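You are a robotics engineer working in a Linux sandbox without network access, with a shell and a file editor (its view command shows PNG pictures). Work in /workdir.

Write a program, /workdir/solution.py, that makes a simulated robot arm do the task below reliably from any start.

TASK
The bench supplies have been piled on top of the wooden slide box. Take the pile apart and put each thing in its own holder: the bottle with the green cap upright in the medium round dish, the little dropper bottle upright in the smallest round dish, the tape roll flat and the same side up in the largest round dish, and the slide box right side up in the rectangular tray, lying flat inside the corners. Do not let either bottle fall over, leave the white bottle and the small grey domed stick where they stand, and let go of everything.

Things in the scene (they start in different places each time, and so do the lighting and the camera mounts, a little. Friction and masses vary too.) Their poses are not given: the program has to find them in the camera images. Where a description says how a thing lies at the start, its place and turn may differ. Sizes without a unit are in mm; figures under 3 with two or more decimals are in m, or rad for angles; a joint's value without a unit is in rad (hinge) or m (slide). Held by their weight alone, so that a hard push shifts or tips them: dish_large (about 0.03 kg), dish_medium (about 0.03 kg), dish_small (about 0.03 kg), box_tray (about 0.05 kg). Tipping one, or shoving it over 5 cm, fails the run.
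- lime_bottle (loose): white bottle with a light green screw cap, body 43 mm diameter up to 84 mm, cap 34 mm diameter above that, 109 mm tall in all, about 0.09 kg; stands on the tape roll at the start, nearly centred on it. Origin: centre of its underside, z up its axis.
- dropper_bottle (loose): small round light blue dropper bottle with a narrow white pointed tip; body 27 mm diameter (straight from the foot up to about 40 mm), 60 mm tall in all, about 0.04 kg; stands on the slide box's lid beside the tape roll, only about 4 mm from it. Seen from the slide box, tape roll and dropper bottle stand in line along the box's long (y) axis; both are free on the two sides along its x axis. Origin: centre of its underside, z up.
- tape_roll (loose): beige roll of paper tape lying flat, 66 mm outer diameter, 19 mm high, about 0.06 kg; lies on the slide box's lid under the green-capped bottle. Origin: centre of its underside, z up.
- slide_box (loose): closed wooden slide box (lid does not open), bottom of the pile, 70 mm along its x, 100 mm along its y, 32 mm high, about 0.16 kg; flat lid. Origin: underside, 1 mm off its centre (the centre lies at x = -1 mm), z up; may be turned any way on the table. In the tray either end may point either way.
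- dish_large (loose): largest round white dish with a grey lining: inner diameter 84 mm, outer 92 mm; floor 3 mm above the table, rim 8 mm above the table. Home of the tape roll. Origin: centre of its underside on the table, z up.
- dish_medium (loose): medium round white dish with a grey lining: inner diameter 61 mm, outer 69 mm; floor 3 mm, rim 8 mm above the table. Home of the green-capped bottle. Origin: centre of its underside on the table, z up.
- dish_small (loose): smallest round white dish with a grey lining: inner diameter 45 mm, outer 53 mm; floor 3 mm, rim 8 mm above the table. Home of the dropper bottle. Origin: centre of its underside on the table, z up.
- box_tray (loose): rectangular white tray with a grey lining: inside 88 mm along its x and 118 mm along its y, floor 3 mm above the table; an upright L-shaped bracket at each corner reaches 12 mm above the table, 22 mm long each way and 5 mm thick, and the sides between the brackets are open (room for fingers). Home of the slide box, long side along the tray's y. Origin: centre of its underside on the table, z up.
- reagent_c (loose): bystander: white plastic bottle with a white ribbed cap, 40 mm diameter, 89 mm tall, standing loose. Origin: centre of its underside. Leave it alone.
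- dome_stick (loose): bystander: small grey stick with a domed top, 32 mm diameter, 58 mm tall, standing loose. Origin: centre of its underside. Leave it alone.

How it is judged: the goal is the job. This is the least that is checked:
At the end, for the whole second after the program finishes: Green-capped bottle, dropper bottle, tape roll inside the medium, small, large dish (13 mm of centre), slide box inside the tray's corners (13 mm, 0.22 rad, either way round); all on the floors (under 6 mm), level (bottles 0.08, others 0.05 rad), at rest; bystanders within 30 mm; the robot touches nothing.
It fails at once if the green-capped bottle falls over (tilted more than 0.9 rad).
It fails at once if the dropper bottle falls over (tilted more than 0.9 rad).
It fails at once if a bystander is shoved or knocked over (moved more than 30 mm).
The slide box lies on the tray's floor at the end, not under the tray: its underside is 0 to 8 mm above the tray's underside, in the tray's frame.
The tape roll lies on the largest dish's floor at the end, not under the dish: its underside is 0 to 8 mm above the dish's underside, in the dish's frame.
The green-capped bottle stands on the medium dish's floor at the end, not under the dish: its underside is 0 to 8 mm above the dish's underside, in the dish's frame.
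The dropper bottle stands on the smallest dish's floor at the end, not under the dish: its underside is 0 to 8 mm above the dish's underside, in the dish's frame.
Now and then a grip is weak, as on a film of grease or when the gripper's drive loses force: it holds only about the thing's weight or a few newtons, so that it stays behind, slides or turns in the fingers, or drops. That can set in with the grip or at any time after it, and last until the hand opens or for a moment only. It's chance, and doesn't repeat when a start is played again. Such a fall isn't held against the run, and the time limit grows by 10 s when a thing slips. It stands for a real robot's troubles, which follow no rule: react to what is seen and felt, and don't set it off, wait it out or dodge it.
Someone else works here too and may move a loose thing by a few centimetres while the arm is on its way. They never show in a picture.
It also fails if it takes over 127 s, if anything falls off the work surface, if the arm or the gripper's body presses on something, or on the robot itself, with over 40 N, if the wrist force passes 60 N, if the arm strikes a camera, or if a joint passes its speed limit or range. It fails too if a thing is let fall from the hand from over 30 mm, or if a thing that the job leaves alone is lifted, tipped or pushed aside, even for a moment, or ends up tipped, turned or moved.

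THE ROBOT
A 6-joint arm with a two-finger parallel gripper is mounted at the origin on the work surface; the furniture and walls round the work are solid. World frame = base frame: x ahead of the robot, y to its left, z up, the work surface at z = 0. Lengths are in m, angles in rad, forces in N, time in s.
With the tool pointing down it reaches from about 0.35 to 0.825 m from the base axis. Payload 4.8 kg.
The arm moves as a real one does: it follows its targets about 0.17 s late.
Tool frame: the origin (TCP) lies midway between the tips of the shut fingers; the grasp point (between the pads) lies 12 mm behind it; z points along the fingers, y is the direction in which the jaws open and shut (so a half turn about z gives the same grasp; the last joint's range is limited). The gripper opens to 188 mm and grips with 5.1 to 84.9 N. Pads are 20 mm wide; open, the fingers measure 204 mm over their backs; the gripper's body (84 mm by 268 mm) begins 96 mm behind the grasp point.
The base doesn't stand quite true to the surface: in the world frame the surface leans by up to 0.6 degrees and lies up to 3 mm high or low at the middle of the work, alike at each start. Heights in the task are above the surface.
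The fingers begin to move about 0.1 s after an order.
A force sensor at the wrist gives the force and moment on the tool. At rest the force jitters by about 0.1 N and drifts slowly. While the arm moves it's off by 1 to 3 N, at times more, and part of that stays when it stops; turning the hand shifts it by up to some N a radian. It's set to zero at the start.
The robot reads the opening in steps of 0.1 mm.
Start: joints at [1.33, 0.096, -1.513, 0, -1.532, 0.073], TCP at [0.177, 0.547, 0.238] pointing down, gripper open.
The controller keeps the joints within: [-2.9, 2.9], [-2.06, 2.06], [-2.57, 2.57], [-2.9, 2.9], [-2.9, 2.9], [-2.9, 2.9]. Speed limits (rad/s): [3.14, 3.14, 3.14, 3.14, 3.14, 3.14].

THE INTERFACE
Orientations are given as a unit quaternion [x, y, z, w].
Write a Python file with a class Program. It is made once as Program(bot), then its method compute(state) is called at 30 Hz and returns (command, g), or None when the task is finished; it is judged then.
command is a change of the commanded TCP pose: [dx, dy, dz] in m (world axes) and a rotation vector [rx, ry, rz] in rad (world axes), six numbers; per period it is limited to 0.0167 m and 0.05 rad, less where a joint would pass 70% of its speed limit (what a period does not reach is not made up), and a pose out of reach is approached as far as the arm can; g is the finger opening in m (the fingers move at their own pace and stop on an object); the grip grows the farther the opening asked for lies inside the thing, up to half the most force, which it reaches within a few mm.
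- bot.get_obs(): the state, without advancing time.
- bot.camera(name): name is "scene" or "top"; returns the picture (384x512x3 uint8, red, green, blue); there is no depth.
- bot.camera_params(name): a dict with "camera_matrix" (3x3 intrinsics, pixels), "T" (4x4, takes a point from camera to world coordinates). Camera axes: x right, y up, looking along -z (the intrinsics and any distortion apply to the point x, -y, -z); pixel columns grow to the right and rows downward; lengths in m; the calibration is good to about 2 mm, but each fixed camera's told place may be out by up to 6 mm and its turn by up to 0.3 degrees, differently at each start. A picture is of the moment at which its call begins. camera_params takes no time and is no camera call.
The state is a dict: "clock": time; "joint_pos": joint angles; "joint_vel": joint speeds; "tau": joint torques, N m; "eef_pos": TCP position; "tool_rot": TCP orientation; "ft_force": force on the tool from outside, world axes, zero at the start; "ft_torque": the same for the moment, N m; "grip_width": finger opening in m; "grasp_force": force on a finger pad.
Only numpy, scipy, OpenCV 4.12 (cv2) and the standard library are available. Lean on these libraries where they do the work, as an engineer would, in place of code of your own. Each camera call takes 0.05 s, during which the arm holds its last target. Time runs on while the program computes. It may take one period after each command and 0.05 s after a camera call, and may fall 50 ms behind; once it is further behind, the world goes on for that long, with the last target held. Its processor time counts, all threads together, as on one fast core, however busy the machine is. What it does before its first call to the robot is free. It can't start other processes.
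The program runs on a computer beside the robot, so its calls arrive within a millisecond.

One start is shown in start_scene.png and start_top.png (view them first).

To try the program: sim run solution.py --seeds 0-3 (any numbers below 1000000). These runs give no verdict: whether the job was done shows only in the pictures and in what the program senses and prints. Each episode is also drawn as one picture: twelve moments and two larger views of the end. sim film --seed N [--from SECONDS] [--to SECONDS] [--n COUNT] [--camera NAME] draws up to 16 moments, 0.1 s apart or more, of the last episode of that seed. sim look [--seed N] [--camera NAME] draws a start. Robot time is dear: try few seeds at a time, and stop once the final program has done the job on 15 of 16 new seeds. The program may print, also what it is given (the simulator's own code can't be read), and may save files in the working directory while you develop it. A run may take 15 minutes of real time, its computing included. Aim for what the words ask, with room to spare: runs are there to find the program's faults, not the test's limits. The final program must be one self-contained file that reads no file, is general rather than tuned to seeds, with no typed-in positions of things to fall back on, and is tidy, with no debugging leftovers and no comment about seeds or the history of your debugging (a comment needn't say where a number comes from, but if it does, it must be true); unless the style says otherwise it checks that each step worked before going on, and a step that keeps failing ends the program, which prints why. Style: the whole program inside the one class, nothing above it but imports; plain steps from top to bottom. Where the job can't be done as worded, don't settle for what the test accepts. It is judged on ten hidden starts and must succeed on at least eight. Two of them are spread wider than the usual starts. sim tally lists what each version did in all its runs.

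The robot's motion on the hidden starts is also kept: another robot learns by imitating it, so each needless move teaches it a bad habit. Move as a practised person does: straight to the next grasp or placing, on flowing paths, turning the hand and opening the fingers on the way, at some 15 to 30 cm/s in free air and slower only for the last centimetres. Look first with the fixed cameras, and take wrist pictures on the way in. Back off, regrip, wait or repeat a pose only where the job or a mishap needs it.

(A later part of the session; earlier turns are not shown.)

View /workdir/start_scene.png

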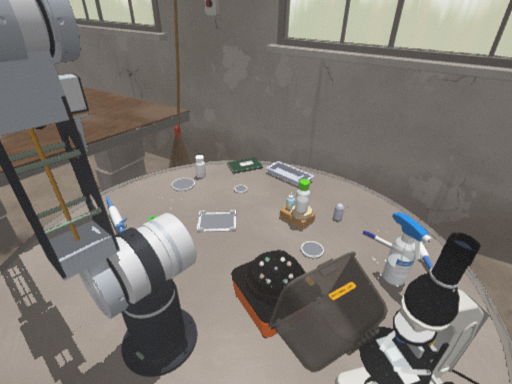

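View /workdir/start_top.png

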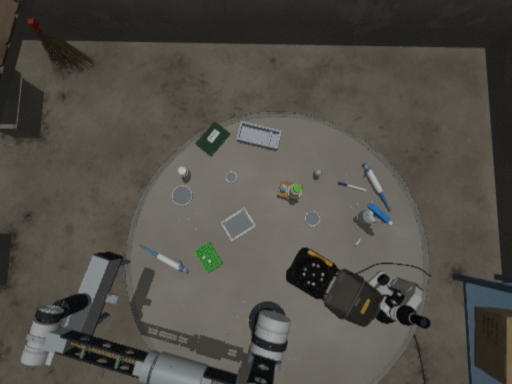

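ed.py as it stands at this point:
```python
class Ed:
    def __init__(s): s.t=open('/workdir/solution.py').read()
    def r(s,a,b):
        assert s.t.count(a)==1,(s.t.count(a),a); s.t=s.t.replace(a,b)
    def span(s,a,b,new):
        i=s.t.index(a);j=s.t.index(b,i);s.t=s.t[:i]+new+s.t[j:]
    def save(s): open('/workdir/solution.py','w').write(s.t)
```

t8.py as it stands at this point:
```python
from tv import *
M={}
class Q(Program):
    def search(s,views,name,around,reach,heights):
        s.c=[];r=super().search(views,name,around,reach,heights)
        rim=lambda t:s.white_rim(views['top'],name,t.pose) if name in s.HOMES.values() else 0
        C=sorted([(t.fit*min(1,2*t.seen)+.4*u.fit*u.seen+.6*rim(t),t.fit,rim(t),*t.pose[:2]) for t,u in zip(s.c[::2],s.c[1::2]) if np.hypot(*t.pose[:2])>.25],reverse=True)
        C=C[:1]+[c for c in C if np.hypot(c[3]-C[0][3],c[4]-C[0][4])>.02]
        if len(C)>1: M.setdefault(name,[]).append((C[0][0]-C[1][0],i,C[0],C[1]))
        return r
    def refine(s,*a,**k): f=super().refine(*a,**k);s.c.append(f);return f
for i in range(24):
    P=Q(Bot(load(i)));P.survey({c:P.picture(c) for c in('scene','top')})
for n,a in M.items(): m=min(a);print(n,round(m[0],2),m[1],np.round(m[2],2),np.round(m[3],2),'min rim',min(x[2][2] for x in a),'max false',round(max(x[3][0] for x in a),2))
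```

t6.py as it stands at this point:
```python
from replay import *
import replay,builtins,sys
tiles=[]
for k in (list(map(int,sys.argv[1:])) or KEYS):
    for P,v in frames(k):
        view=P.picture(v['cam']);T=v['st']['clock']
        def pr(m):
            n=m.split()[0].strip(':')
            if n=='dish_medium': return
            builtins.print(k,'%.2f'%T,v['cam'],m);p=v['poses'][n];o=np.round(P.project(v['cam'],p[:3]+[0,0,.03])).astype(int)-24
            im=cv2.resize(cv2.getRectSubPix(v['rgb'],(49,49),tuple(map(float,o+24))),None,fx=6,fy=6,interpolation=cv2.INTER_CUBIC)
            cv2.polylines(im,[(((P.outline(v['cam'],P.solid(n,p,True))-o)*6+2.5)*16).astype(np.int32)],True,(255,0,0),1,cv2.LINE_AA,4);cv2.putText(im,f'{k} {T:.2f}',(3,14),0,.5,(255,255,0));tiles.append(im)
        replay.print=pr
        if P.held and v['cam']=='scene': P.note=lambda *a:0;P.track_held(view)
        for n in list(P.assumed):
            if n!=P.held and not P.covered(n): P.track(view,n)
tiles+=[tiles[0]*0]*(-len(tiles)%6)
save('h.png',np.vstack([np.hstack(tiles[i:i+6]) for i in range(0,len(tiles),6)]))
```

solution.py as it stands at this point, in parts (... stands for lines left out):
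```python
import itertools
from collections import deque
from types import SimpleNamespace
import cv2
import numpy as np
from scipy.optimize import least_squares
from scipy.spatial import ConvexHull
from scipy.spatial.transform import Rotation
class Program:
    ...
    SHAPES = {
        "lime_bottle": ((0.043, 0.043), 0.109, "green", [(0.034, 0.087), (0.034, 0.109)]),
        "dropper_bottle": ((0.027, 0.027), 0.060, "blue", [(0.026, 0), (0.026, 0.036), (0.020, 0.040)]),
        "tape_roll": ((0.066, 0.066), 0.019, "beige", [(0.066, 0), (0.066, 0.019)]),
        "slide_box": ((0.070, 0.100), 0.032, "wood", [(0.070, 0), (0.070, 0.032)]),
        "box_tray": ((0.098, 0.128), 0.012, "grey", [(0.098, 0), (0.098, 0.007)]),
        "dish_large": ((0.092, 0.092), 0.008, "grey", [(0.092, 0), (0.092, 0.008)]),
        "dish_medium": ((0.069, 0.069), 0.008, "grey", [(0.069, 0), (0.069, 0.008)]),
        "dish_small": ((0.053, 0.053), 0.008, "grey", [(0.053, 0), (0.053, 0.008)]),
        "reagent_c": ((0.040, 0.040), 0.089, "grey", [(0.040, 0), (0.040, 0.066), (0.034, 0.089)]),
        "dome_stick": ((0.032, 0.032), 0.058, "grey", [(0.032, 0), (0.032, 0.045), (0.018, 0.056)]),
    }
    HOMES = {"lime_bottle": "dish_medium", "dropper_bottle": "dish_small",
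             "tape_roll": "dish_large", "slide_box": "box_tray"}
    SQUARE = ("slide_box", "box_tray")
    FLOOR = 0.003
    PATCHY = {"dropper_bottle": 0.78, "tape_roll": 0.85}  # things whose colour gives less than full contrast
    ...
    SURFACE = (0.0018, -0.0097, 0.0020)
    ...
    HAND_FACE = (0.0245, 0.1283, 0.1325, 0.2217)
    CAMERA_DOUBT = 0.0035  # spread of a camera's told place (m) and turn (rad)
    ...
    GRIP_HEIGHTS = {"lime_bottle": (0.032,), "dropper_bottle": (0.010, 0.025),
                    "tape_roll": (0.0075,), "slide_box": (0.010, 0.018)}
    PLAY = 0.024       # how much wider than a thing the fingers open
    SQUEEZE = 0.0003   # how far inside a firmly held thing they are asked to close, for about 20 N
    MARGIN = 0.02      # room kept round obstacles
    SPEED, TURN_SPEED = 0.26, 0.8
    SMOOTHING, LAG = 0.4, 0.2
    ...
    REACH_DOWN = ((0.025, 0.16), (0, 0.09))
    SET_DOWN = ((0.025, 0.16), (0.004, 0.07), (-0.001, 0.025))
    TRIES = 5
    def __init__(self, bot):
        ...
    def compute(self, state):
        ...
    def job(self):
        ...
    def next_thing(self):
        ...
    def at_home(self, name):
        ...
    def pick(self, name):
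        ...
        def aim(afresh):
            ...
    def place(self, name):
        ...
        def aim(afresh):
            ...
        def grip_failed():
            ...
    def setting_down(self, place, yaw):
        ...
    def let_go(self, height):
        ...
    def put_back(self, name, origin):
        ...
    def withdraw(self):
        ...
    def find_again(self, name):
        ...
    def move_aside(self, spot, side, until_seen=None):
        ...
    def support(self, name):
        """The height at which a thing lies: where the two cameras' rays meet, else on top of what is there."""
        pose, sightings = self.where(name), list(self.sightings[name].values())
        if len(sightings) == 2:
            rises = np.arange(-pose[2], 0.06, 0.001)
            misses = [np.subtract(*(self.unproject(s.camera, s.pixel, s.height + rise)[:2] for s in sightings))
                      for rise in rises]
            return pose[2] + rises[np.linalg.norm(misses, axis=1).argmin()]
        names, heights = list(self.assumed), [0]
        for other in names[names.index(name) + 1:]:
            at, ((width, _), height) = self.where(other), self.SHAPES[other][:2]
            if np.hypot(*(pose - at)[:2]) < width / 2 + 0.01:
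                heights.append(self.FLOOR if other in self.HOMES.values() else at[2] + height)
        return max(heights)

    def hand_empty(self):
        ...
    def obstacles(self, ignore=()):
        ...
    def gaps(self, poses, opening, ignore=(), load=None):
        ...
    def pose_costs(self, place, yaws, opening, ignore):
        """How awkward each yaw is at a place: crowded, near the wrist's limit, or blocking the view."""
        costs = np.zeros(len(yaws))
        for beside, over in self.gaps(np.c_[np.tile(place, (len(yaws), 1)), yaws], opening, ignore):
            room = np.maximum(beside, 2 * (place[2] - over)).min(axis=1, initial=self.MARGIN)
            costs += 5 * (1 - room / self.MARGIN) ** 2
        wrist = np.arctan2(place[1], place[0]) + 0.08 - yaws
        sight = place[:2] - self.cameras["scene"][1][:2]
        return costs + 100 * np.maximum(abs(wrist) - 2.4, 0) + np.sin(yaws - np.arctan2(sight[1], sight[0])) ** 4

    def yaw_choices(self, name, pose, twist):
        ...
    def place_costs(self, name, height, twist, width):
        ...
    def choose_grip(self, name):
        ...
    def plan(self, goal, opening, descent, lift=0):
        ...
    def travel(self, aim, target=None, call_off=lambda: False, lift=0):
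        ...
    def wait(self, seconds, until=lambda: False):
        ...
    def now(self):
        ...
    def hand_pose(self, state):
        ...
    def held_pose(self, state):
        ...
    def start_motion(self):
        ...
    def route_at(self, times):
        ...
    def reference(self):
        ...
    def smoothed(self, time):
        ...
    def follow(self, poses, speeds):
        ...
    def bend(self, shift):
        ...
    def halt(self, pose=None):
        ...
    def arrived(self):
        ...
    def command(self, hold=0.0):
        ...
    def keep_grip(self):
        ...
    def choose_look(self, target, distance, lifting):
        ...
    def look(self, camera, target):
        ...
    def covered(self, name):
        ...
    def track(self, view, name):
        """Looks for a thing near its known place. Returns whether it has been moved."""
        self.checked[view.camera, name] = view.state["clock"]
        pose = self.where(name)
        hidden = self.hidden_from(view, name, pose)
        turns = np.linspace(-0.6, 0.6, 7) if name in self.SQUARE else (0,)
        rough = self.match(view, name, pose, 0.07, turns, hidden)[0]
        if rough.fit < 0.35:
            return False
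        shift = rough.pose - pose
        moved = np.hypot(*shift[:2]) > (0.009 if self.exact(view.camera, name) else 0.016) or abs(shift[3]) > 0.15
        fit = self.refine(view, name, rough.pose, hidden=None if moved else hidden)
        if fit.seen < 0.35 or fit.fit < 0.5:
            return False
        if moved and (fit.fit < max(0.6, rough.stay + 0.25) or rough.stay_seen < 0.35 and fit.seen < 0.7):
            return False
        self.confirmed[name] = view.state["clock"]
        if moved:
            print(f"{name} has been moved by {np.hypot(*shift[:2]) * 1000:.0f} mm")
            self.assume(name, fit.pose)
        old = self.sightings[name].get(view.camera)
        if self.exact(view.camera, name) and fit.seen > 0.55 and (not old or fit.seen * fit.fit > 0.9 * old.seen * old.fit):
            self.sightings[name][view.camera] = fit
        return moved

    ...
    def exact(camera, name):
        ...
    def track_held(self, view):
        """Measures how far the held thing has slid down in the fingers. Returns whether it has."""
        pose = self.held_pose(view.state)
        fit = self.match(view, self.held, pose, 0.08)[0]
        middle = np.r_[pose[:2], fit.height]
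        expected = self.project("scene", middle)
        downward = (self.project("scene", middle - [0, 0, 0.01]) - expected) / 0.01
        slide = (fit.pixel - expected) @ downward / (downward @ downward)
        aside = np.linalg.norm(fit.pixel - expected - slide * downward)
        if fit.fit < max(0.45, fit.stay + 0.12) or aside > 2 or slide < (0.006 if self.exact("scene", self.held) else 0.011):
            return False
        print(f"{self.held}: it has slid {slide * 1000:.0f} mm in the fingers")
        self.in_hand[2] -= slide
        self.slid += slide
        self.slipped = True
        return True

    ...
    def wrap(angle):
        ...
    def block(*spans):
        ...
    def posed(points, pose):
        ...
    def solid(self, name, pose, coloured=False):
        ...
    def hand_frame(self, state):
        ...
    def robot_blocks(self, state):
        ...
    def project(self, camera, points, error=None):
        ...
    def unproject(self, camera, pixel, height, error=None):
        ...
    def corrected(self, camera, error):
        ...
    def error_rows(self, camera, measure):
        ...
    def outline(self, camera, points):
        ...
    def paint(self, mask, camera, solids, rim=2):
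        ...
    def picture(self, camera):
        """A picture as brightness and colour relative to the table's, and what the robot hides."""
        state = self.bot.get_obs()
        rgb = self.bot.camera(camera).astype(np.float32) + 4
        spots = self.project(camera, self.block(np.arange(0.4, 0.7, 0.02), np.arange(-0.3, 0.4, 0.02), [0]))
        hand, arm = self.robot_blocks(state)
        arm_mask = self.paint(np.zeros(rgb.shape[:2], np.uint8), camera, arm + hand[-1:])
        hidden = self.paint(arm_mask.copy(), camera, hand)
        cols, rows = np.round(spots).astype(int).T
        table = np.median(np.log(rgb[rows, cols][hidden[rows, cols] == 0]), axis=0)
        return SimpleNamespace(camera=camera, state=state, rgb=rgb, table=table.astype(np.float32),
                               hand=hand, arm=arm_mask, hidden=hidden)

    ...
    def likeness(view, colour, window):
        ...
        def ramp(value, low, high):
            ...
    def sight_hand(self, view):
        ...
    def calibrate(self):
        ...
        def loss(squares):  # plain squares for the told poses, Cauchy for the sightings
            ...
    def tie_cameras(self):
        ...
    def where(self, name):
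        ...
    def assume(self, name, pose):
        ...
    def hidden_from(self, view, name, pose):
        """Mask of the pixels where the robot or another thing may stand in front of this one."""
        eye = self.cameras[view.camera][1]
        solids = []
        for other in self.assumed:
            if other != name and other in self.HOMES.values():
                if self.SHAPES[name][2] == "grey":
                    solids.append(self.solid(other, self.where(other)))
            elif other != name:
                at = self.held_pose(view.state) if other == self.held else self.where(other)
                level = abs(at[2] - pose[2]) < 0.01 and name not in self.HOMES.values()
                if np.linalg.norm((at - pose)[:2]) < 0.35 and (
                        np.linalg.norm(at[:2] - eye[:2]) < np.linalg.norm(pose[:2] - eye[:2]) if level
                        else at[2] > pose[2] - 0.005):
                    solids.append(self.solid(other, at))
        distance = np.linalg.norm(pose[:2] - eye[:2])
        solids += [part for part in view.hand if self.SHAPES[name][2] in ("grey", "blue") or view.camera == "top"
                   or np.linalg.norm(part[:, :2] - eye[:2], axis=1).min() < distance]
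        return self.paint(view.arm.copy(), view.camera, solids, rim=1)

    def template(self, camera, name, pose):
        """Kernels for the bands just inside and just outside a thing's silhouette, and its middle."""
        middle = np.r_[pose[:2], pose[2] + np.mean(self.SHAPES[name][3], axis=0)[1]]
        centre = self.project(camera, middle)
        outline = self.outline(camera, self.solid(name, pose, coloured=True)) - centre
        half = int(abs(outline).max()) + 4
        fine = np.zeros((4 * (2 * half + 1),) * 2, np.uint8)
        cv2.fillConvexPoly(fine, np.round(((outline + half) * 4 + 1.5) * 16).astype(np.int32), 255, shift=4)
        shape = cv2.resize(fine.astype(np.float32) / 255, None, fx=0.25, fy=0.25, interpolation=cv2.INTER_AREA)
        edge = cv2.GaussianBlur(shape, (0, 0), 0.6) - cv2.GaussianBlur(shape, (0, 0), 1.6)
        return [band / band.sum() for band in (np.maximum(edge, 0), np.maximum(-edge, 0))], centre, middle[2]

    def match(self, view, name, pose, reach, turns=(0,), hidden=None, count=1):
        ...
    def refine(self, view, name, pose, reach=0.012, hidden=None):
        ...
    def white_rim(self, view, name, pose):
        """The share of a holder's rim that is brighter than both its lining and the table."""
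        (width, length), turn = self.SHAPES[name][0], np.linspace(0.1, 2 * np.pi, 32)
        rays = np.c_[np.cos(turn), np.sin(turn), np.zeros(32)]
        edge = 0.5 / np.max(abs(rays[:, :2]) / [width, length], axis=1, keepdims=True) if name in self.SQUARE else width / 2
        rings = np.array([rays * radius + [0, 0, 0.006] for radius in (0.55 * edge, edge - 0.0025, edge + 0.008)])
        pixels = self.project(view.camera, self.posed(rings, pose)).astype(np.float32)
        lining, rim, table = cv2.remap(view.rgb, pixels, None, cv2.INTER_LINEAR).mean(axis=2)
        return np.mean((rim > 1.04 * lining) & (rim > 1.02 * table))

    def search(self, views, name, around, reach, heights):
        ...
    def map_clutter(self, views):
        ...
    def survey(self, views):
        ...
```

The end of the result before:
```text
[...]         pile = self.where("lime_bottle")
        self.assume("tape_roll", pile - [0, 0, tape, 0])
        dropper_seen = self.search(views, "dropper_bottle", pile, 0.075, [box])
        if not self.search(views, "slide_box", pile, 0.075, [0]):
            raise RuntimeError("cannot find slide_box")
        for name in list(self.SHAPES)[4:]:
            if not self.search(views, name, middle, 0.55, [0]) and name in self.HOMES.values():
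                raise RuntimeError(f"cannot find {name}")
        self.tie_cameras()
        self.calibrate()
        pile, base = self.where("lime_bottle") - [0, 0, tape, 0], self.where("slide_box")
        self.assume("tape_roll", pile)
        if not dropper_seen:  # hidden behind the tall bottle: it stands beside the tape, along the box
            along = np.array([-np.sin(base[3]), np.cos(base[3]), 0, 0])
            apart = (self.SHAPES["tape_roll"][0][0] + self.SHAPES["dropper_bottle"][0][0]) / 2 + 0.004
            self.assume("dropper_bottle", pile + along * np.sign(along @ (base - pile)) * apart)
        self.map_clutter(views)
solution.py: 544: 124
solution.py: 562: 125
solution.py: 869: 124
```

```bash
cd /workdir; python3 - <<'E'
from ed import Ed
e=Ed()
e.r("names, heights = list(self.assumed), [0]","names, heights = [other for other in self.SHAPES if other in self.assumed], [0]")
e.span("        eye = self.cameras[view.camera][1]\n        solids = []","    def template(",'''        eye, holders, colour = self.cameras[view.camera][1], self.HOMES.values(), self.SHAPES[name][2]
        distance = np.linalg.norm(pose[:2] - eye[:2])
        solids = [part for part in view.hand if colour in ("grey", "blue") or view.camera == "top"
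                  or np.linalg.norm(part[:, :2] - eye[:2], axis=1).min() < distance]
        for other in self.assumed.keys() - {name}:
            at = self.held_pose(view.state) if other == self.held else self.where(other)
            nearer, higher = np.linalg.norm(at[:2] - eye[:2]) < distance, at[2] > pose[2] + 0.01
            tall = at[2] + self.SHAPES[other][1] > pose[2] + 0.005
            if colour == "grey" if other in holders else tall and (nearer or higher or name in holders):
                solids.append(self.solid(other, at))
        return self.paint(view.arm.copy(), view.camera, solids, rim=1)

''')
e.r("""            if colour == "grey" if other in holders else tall and (nearer or higher or name in holders):
""","""            in_the_way = colour == "grey" if other in holders else tall and (nearer or higher or name in holders)
            if in_the_way:
""")
e.r("""        if self.exact(view.camera, name) and fit.seen > 0.55 and (not old or fit.seen * fit.fit > 0.9 * old.seen * old.fit):
""","""        as_good = not old or fit.seen * fit.fit > 0.9 * old.seen * old.fit
        if as_good and fit.seen > 0.55 and self.exact(view.camera, name):
""")
e.r("""        if fit.fit < max(0.45, fit.stay + 0.12) or aside > 2 or slide < (0.006 if self.exact("scene", self.held) else 0.011):
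""","""        least = 0.006 if self.exact("scene", self.held) else 0.011
        if fit.fit < max(0.45, fit.stay + 0.12) or aside > 2 or slide < least:
""")
e.r("""        edge = 0.5 / np.max(abs(rays[:, :2]) / [width, length], axis=1, keepdims=True) if name in self.SQUARE else width / 2
""","""        order = np.inf if name in self.SQUARE else 2
        edge = 0.5 / np.linalg.norm(rays[:, :2] / [width, length], order, axis=1, keepdims=True)
""")
e.r("A picture as brightness and colour relative to the table's, and what the robot hides.","A picture, with the table's colour in it and masks of what the robot hides.")
e.r("""        wrist = np.arctan2(place[1], place[0]) + 0.08 - yaws
""","""        wrist = np.arctan2(place[1], place[0]) + 0.08 - yaws  # about the last joint's angle
""")
e.save()
E
export OMP_NUM_THREADS=1 OPENBLAS_NUM_THREADS=1; python3 t8.py | cut -c1-30; python3 t6.py 53732 29743 54008 99633 88787 60380 3966 98836 2>&1 | grep -v -e Trace -e File -e '\^' -e tiles; sim run solution.py --seeds 100-107 | grep -v printed
```

```text
lime_bottle 0.82 10 [1.07 0.7 
box_tray 0.67 7 [ 1.69  0.9   
dish_large 0.72 8 [ 1.45  0.93
dish_medium 0.41 8 [1.38 0.94 
dish_small 0.73 22 [ 1.54  0.9
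reagent_c 0.35 11 [0.94 0.88 0
dome_stick 0.37 19 [ 1.05  0.8
IndexError: list index out of range
seed 100: ran (24.93 s, 0.65 s of it while the program computed)
  peaks (forces smoothed over 0.04 s; joint_speed as a share of its limit): {'wrist_N': 8.7, 'joint_speed': 0.2}
    done: everything is in its holder
seed 101: ran (26.31 s, 0.68 s of it while the program computed)
  peaks (forces smoothed over 0.04 s; joint_speed as a share of its limit): {'wrist_N': 9.38, 'joint_speed': 0.21}
    done: everything is in its holder
seed 102: ran (28.37 s, 0.71 s of it while the program computed)
  peaks (forces smoothed over 0.04 s; joint_speed as a share of its limit): {'wrist_N': 11.2, 'joint_speed': 0.25}; upsets: ['dish_medium was moved 26 mm at 5.4 s']
    dish_medium has been moved by 26 mm
    done: everything is in its holder
seed 103: ran (29.62 s, 0.69 s of it while the program computed)
  peaks (forces smoothed over 0.04 s; joint_speed as a share of its limit): {'wrist_N': 6.55, 'joint_speed': 0.3}; upsets: ['dish_medium was moved 18 mm at 7.0 s']
    dish_medium has been moved by 18 mm
    done: everything is in its holder
seed 104: ran (23.52 s, 0.66 s of it while the program computed)
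  peaks (forces smoothed over 0.04 s; joint_speed as a share of its limit): {'wrist_N': 7.4, 'joint_speed': 0.41}
    done: everything is in its holder
seed 105: ran (28.41 s, 0.69 s of it while the program computed)
  peaks (forces smoothed over 0.04 s; joint_speed as a share of its limit): {'wrist_N': 22.96, 'joint_speed': 0.41}; upsets: ['dish_medium was moved 29 mm at 6.0 s']
    lime_bottle: it touched early and dish_medium is hidden, moving aside to see it
    dish_medium has been moved by 29 mm
    done: everything is in its holder
seed 106: ran (23.62 s, 0.72 s of it while the program computed)
  peaks (forces smoothed over 0.04 s; joint_speed as a share of its limit): {'wrist_N': 8.8, 'joint_speed': 0.39}
    done: everything is in its holder
seed 107: ran (24.67 s, 0.71 s of it while the program computed)
  peaks (forces smoothed over 0.04 s; joint_speed as a share of its limit): {'wrist_N': 8.76, 'joint_speed': 0.4}
    done: everything is in its holder
seed 100 drawn, picture: /workdir/pics/film_76_100.png
seed 101 drawn, picture: /workdir/pics/film_76_101.png
seed 102 drawn, picture: /workdir/pics/film_76_102.png
seed 103 drawn, picture: /workdir/pics/film_76_103.png
seed 104 drawn, picture: /workdir/pics/film_76_104.png
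seed 105 drawn, picture: /workdir/pics/film_76_105.png
seed 106 drawn, picture: /workdir/pics/film_76_106.png
seed 107 drawn, picture: /workdir/pics/film_76_107.png
8 run
```

```bash
cd /workdir; cat > ends.py <<'E'
import cv2,numpy as np,sys,glob
T=[]
for f in sorted(glob.glob(f'pics/film_{sys.argv[1]}_*.png')):
    im=cv2.imread(f);a=im[675:,600:][150:300,150:450];b=im[675:,:600][130:280,150:450]
    t=np.hstack([cv2.resize(x,None,fx=1.6,fy=1.6,interpolation=cv2.INTER_CUBIC) for x in(a,b)]);t=cv2.convertScaleAbs(t,alpha=1.4);cv2.putText(t,f[-7:-4],(3,18),0,.6,(0,255,255));T.append(t)
T+=[T[0]*0]*(len(T)%2)
cv2.imwrite('h.png',np.vstack([np.hstack(T[i:i+2]) for i in range(0,len(T),2)]))
E
python3 ends.py 76; sim film --seed 105 --from 5.4 --to 11.4 --n 16; sim tally | tail -2
```

View /workdir/h.png

```text
picture: /workdir/pics/part_0_105.png
version 13, devf.py: 2 runs, on seeds 1,16; peak wrist force 19 N, highest fall 56 mm, largest shift of a thing to be left alone 0 mm
version 14, solution.py as it stands: 8 runs, on seeds 100-107; peak wrist force 23 N, highest fall 0 mm, largest shift of a thing to be left alone 0 mm
```

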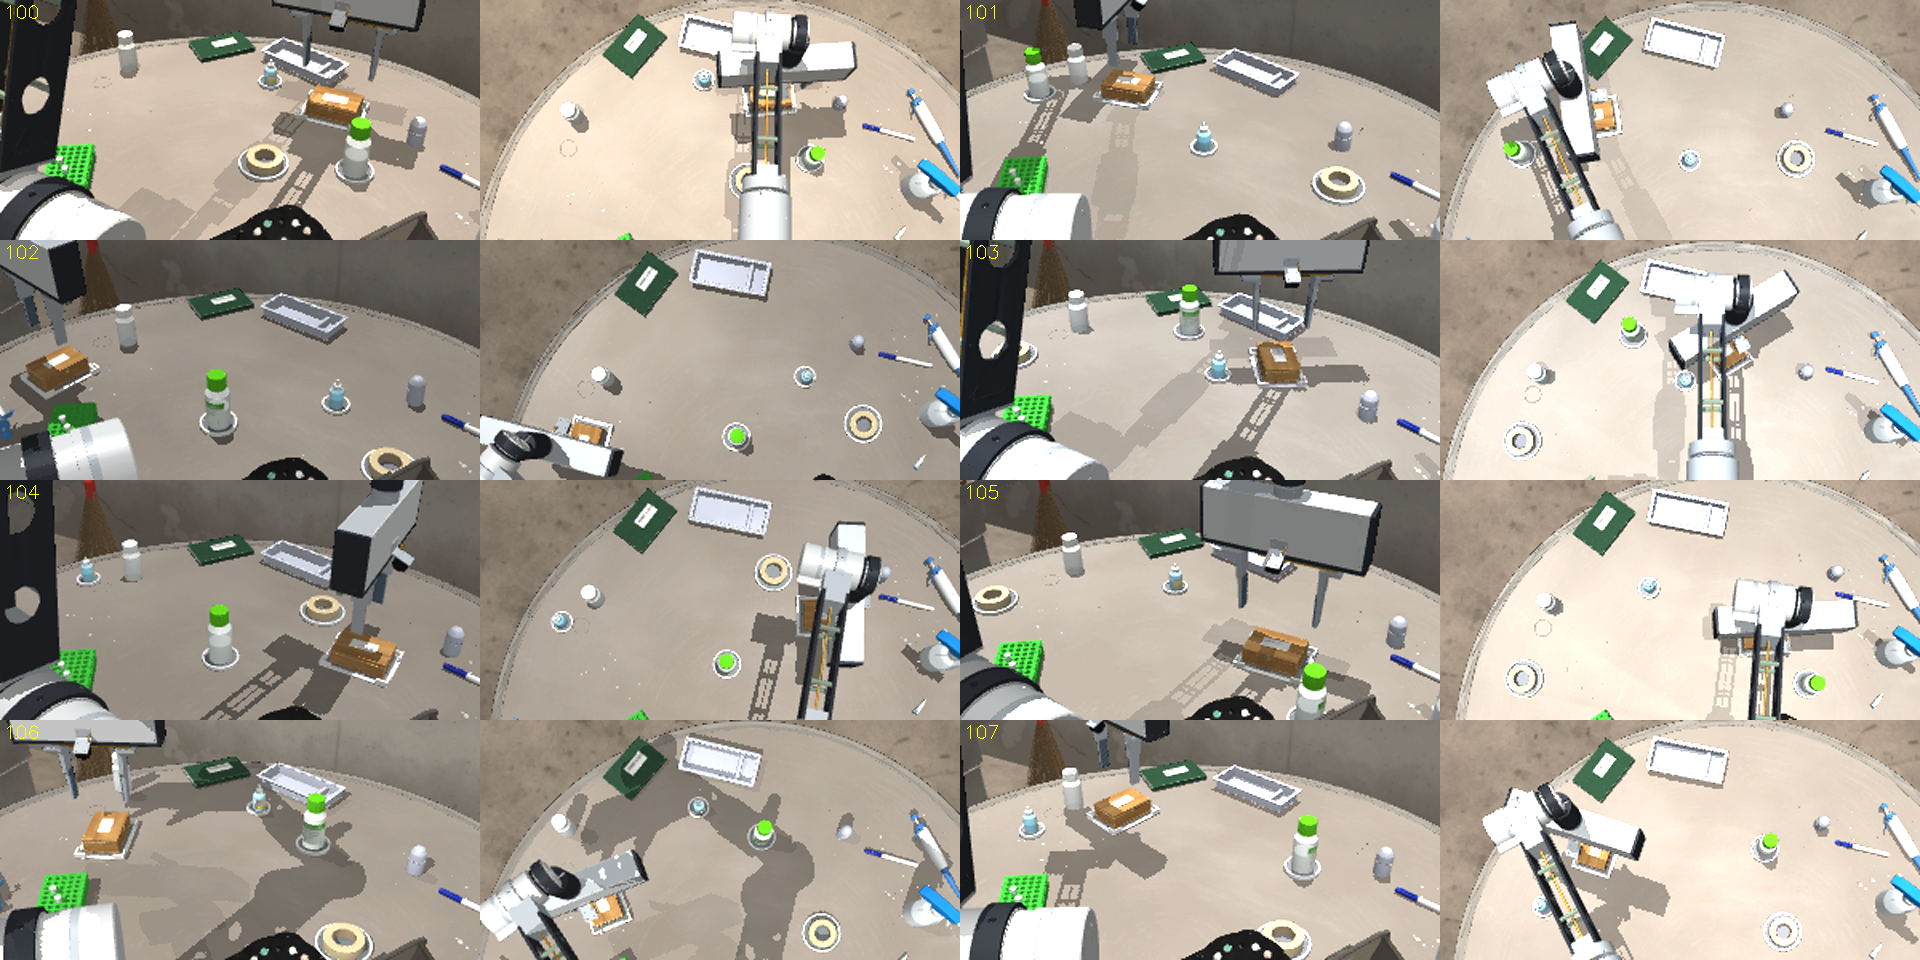

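View /workdir/pics/part_0_105.png

```bash
cd /workdir; sim run solution.py --seeds 108-115 > out.txt; grep -v -e printed -e drawn out.txt; python3 ends.py $(grep -m1 drawn out.txt | sed 's/.*film_\([0-9]*\)_.*/\1/'); sim tally | tail -1
```

View /workdir/h.png

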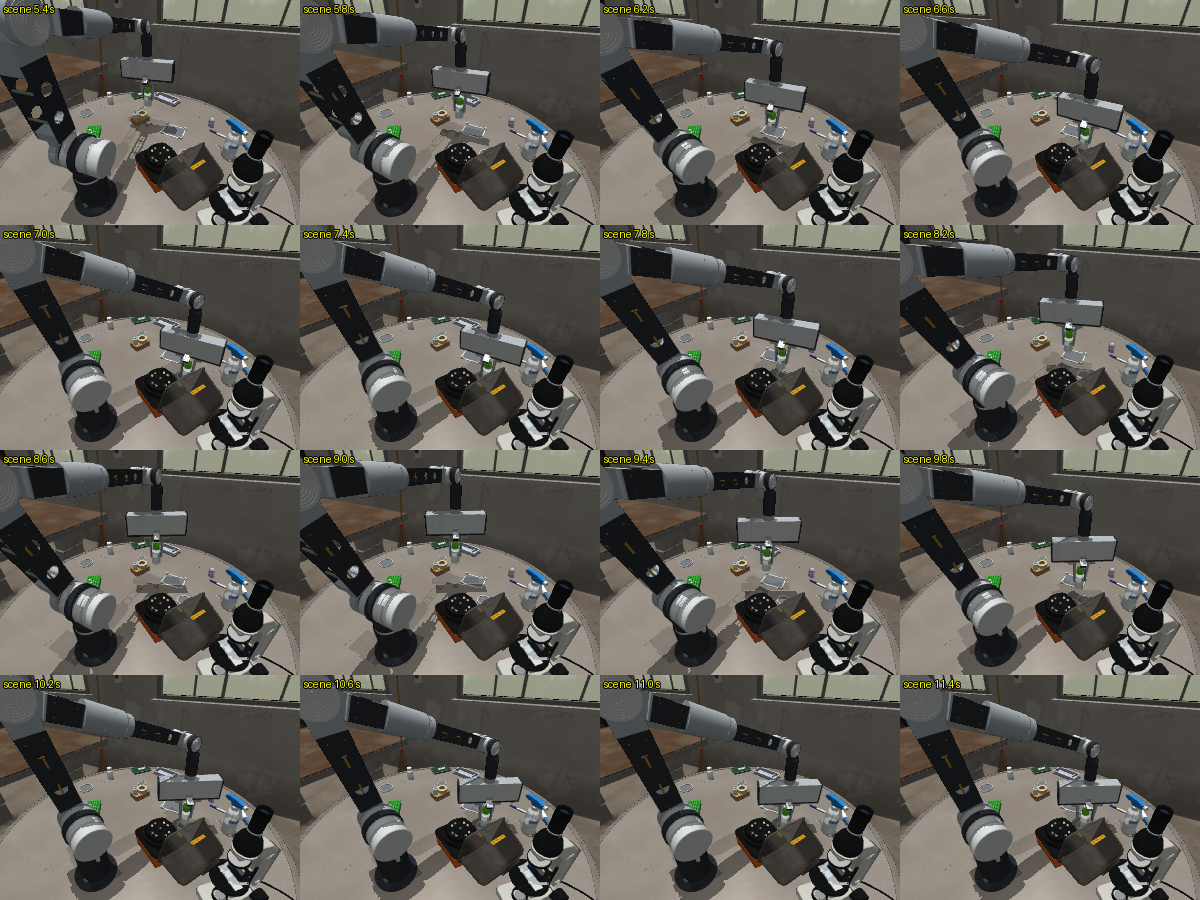

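```text
seed 108: ran (35.71 s, 0.69 s of it while the program computed)
  peaks (forces smoothed over 0.04 s; joint_speed as a share of its limit): {'wrist_N': 9.44, 'joint_speed': 0.44}; upsets: ['dish_medium was moved 27 mm at 7.9 s']
    lime_bottle: the grip is weak, setting it back down for a new one
    lime_bottle: it has slid 29 mm in the fingers
    dish_medium has been moved by 27 mm
    tape_roll: the grip is weak, setting it back down for a new one
    tape_roll: it slipped out of the fingers
    done: everything is in its holder
seed 109: ran (25.97 s, 0.69 s of it while the program computed)
  peaks (forces smoothed over 0.04 s; joint_speed as a share of its limit): {'wrist_N': 7.99, 'joint_speed': 0.25}
    tape_roll has been moved by 9 mm
    done: everything is in its holder
seed 110: ran (29.44 s, 0.68 s of it while the program computed)
  peaks (forces smoothed over 0.04 s; joint_speed as a share of its limit): {'wrist_N': 6.74, 'joint_speed': 0.26}
    dropper_bottle has been moved by 40 mm
    dropper_bottle has been moved by 38 mm
    dropper_bottle has been moved by 40 mm
    dropper_bottle has been moved by 38 mm
    dropper_bottle has been moved by 39 mm
    dropper_bottle has been moved by 39 mm
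    done: everything is in its holder
seed 111: ran (24.27 s, 0.68 s of it while the program computed)
  peaks (forces smoothed over 0.04 s; joint_speed as a share of its limit): {'wrist_N': 8.21, 'joint_speed': 0.36}
    done: everything is in its holder
seed 112: ran (27.72 s, 0.7 s of it while the program computed)
  peaks (forces smoothed over 0.04 s; joint_speed as a share of its limit): {'wrist_N': 5.61, 'joint_speed': 0.34}
    done: everything is in its holder
seed 113: ran (25.72 s, 0.71 s of it while the program computed)
  peaks (forces smoothed over 0.04 s; joint_speed as a share of its limit): {'wrist_N': 6.55, 'joint_speed': 0.35}
    done: everything is in its holder
seed 114: ran (24.01 s, 0.66 s of it while the program computed)
  peaks (forces smoothed over 0.04 s; joint_speed as a share of its limit): {'wrist_N': 5.63, 'joint_speed': 0.41}
    done: everything is in its holder
seed 115: ran (24.58 s, 0.68 s of it while the program computed)
  peaks (forces smoothed over 0.04 s; joint_speed as a share of its limit): {'wrist_N': 12.81, 'joint_speed': 0.43}
    done: everything is in its holder
8 run
version 14, solution.py as it stands: 16 runs, on seeds 100-115; peak wrist force 23 N, highest fall 0 mm, largest shift of a thing to be left alone 0 mm
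```

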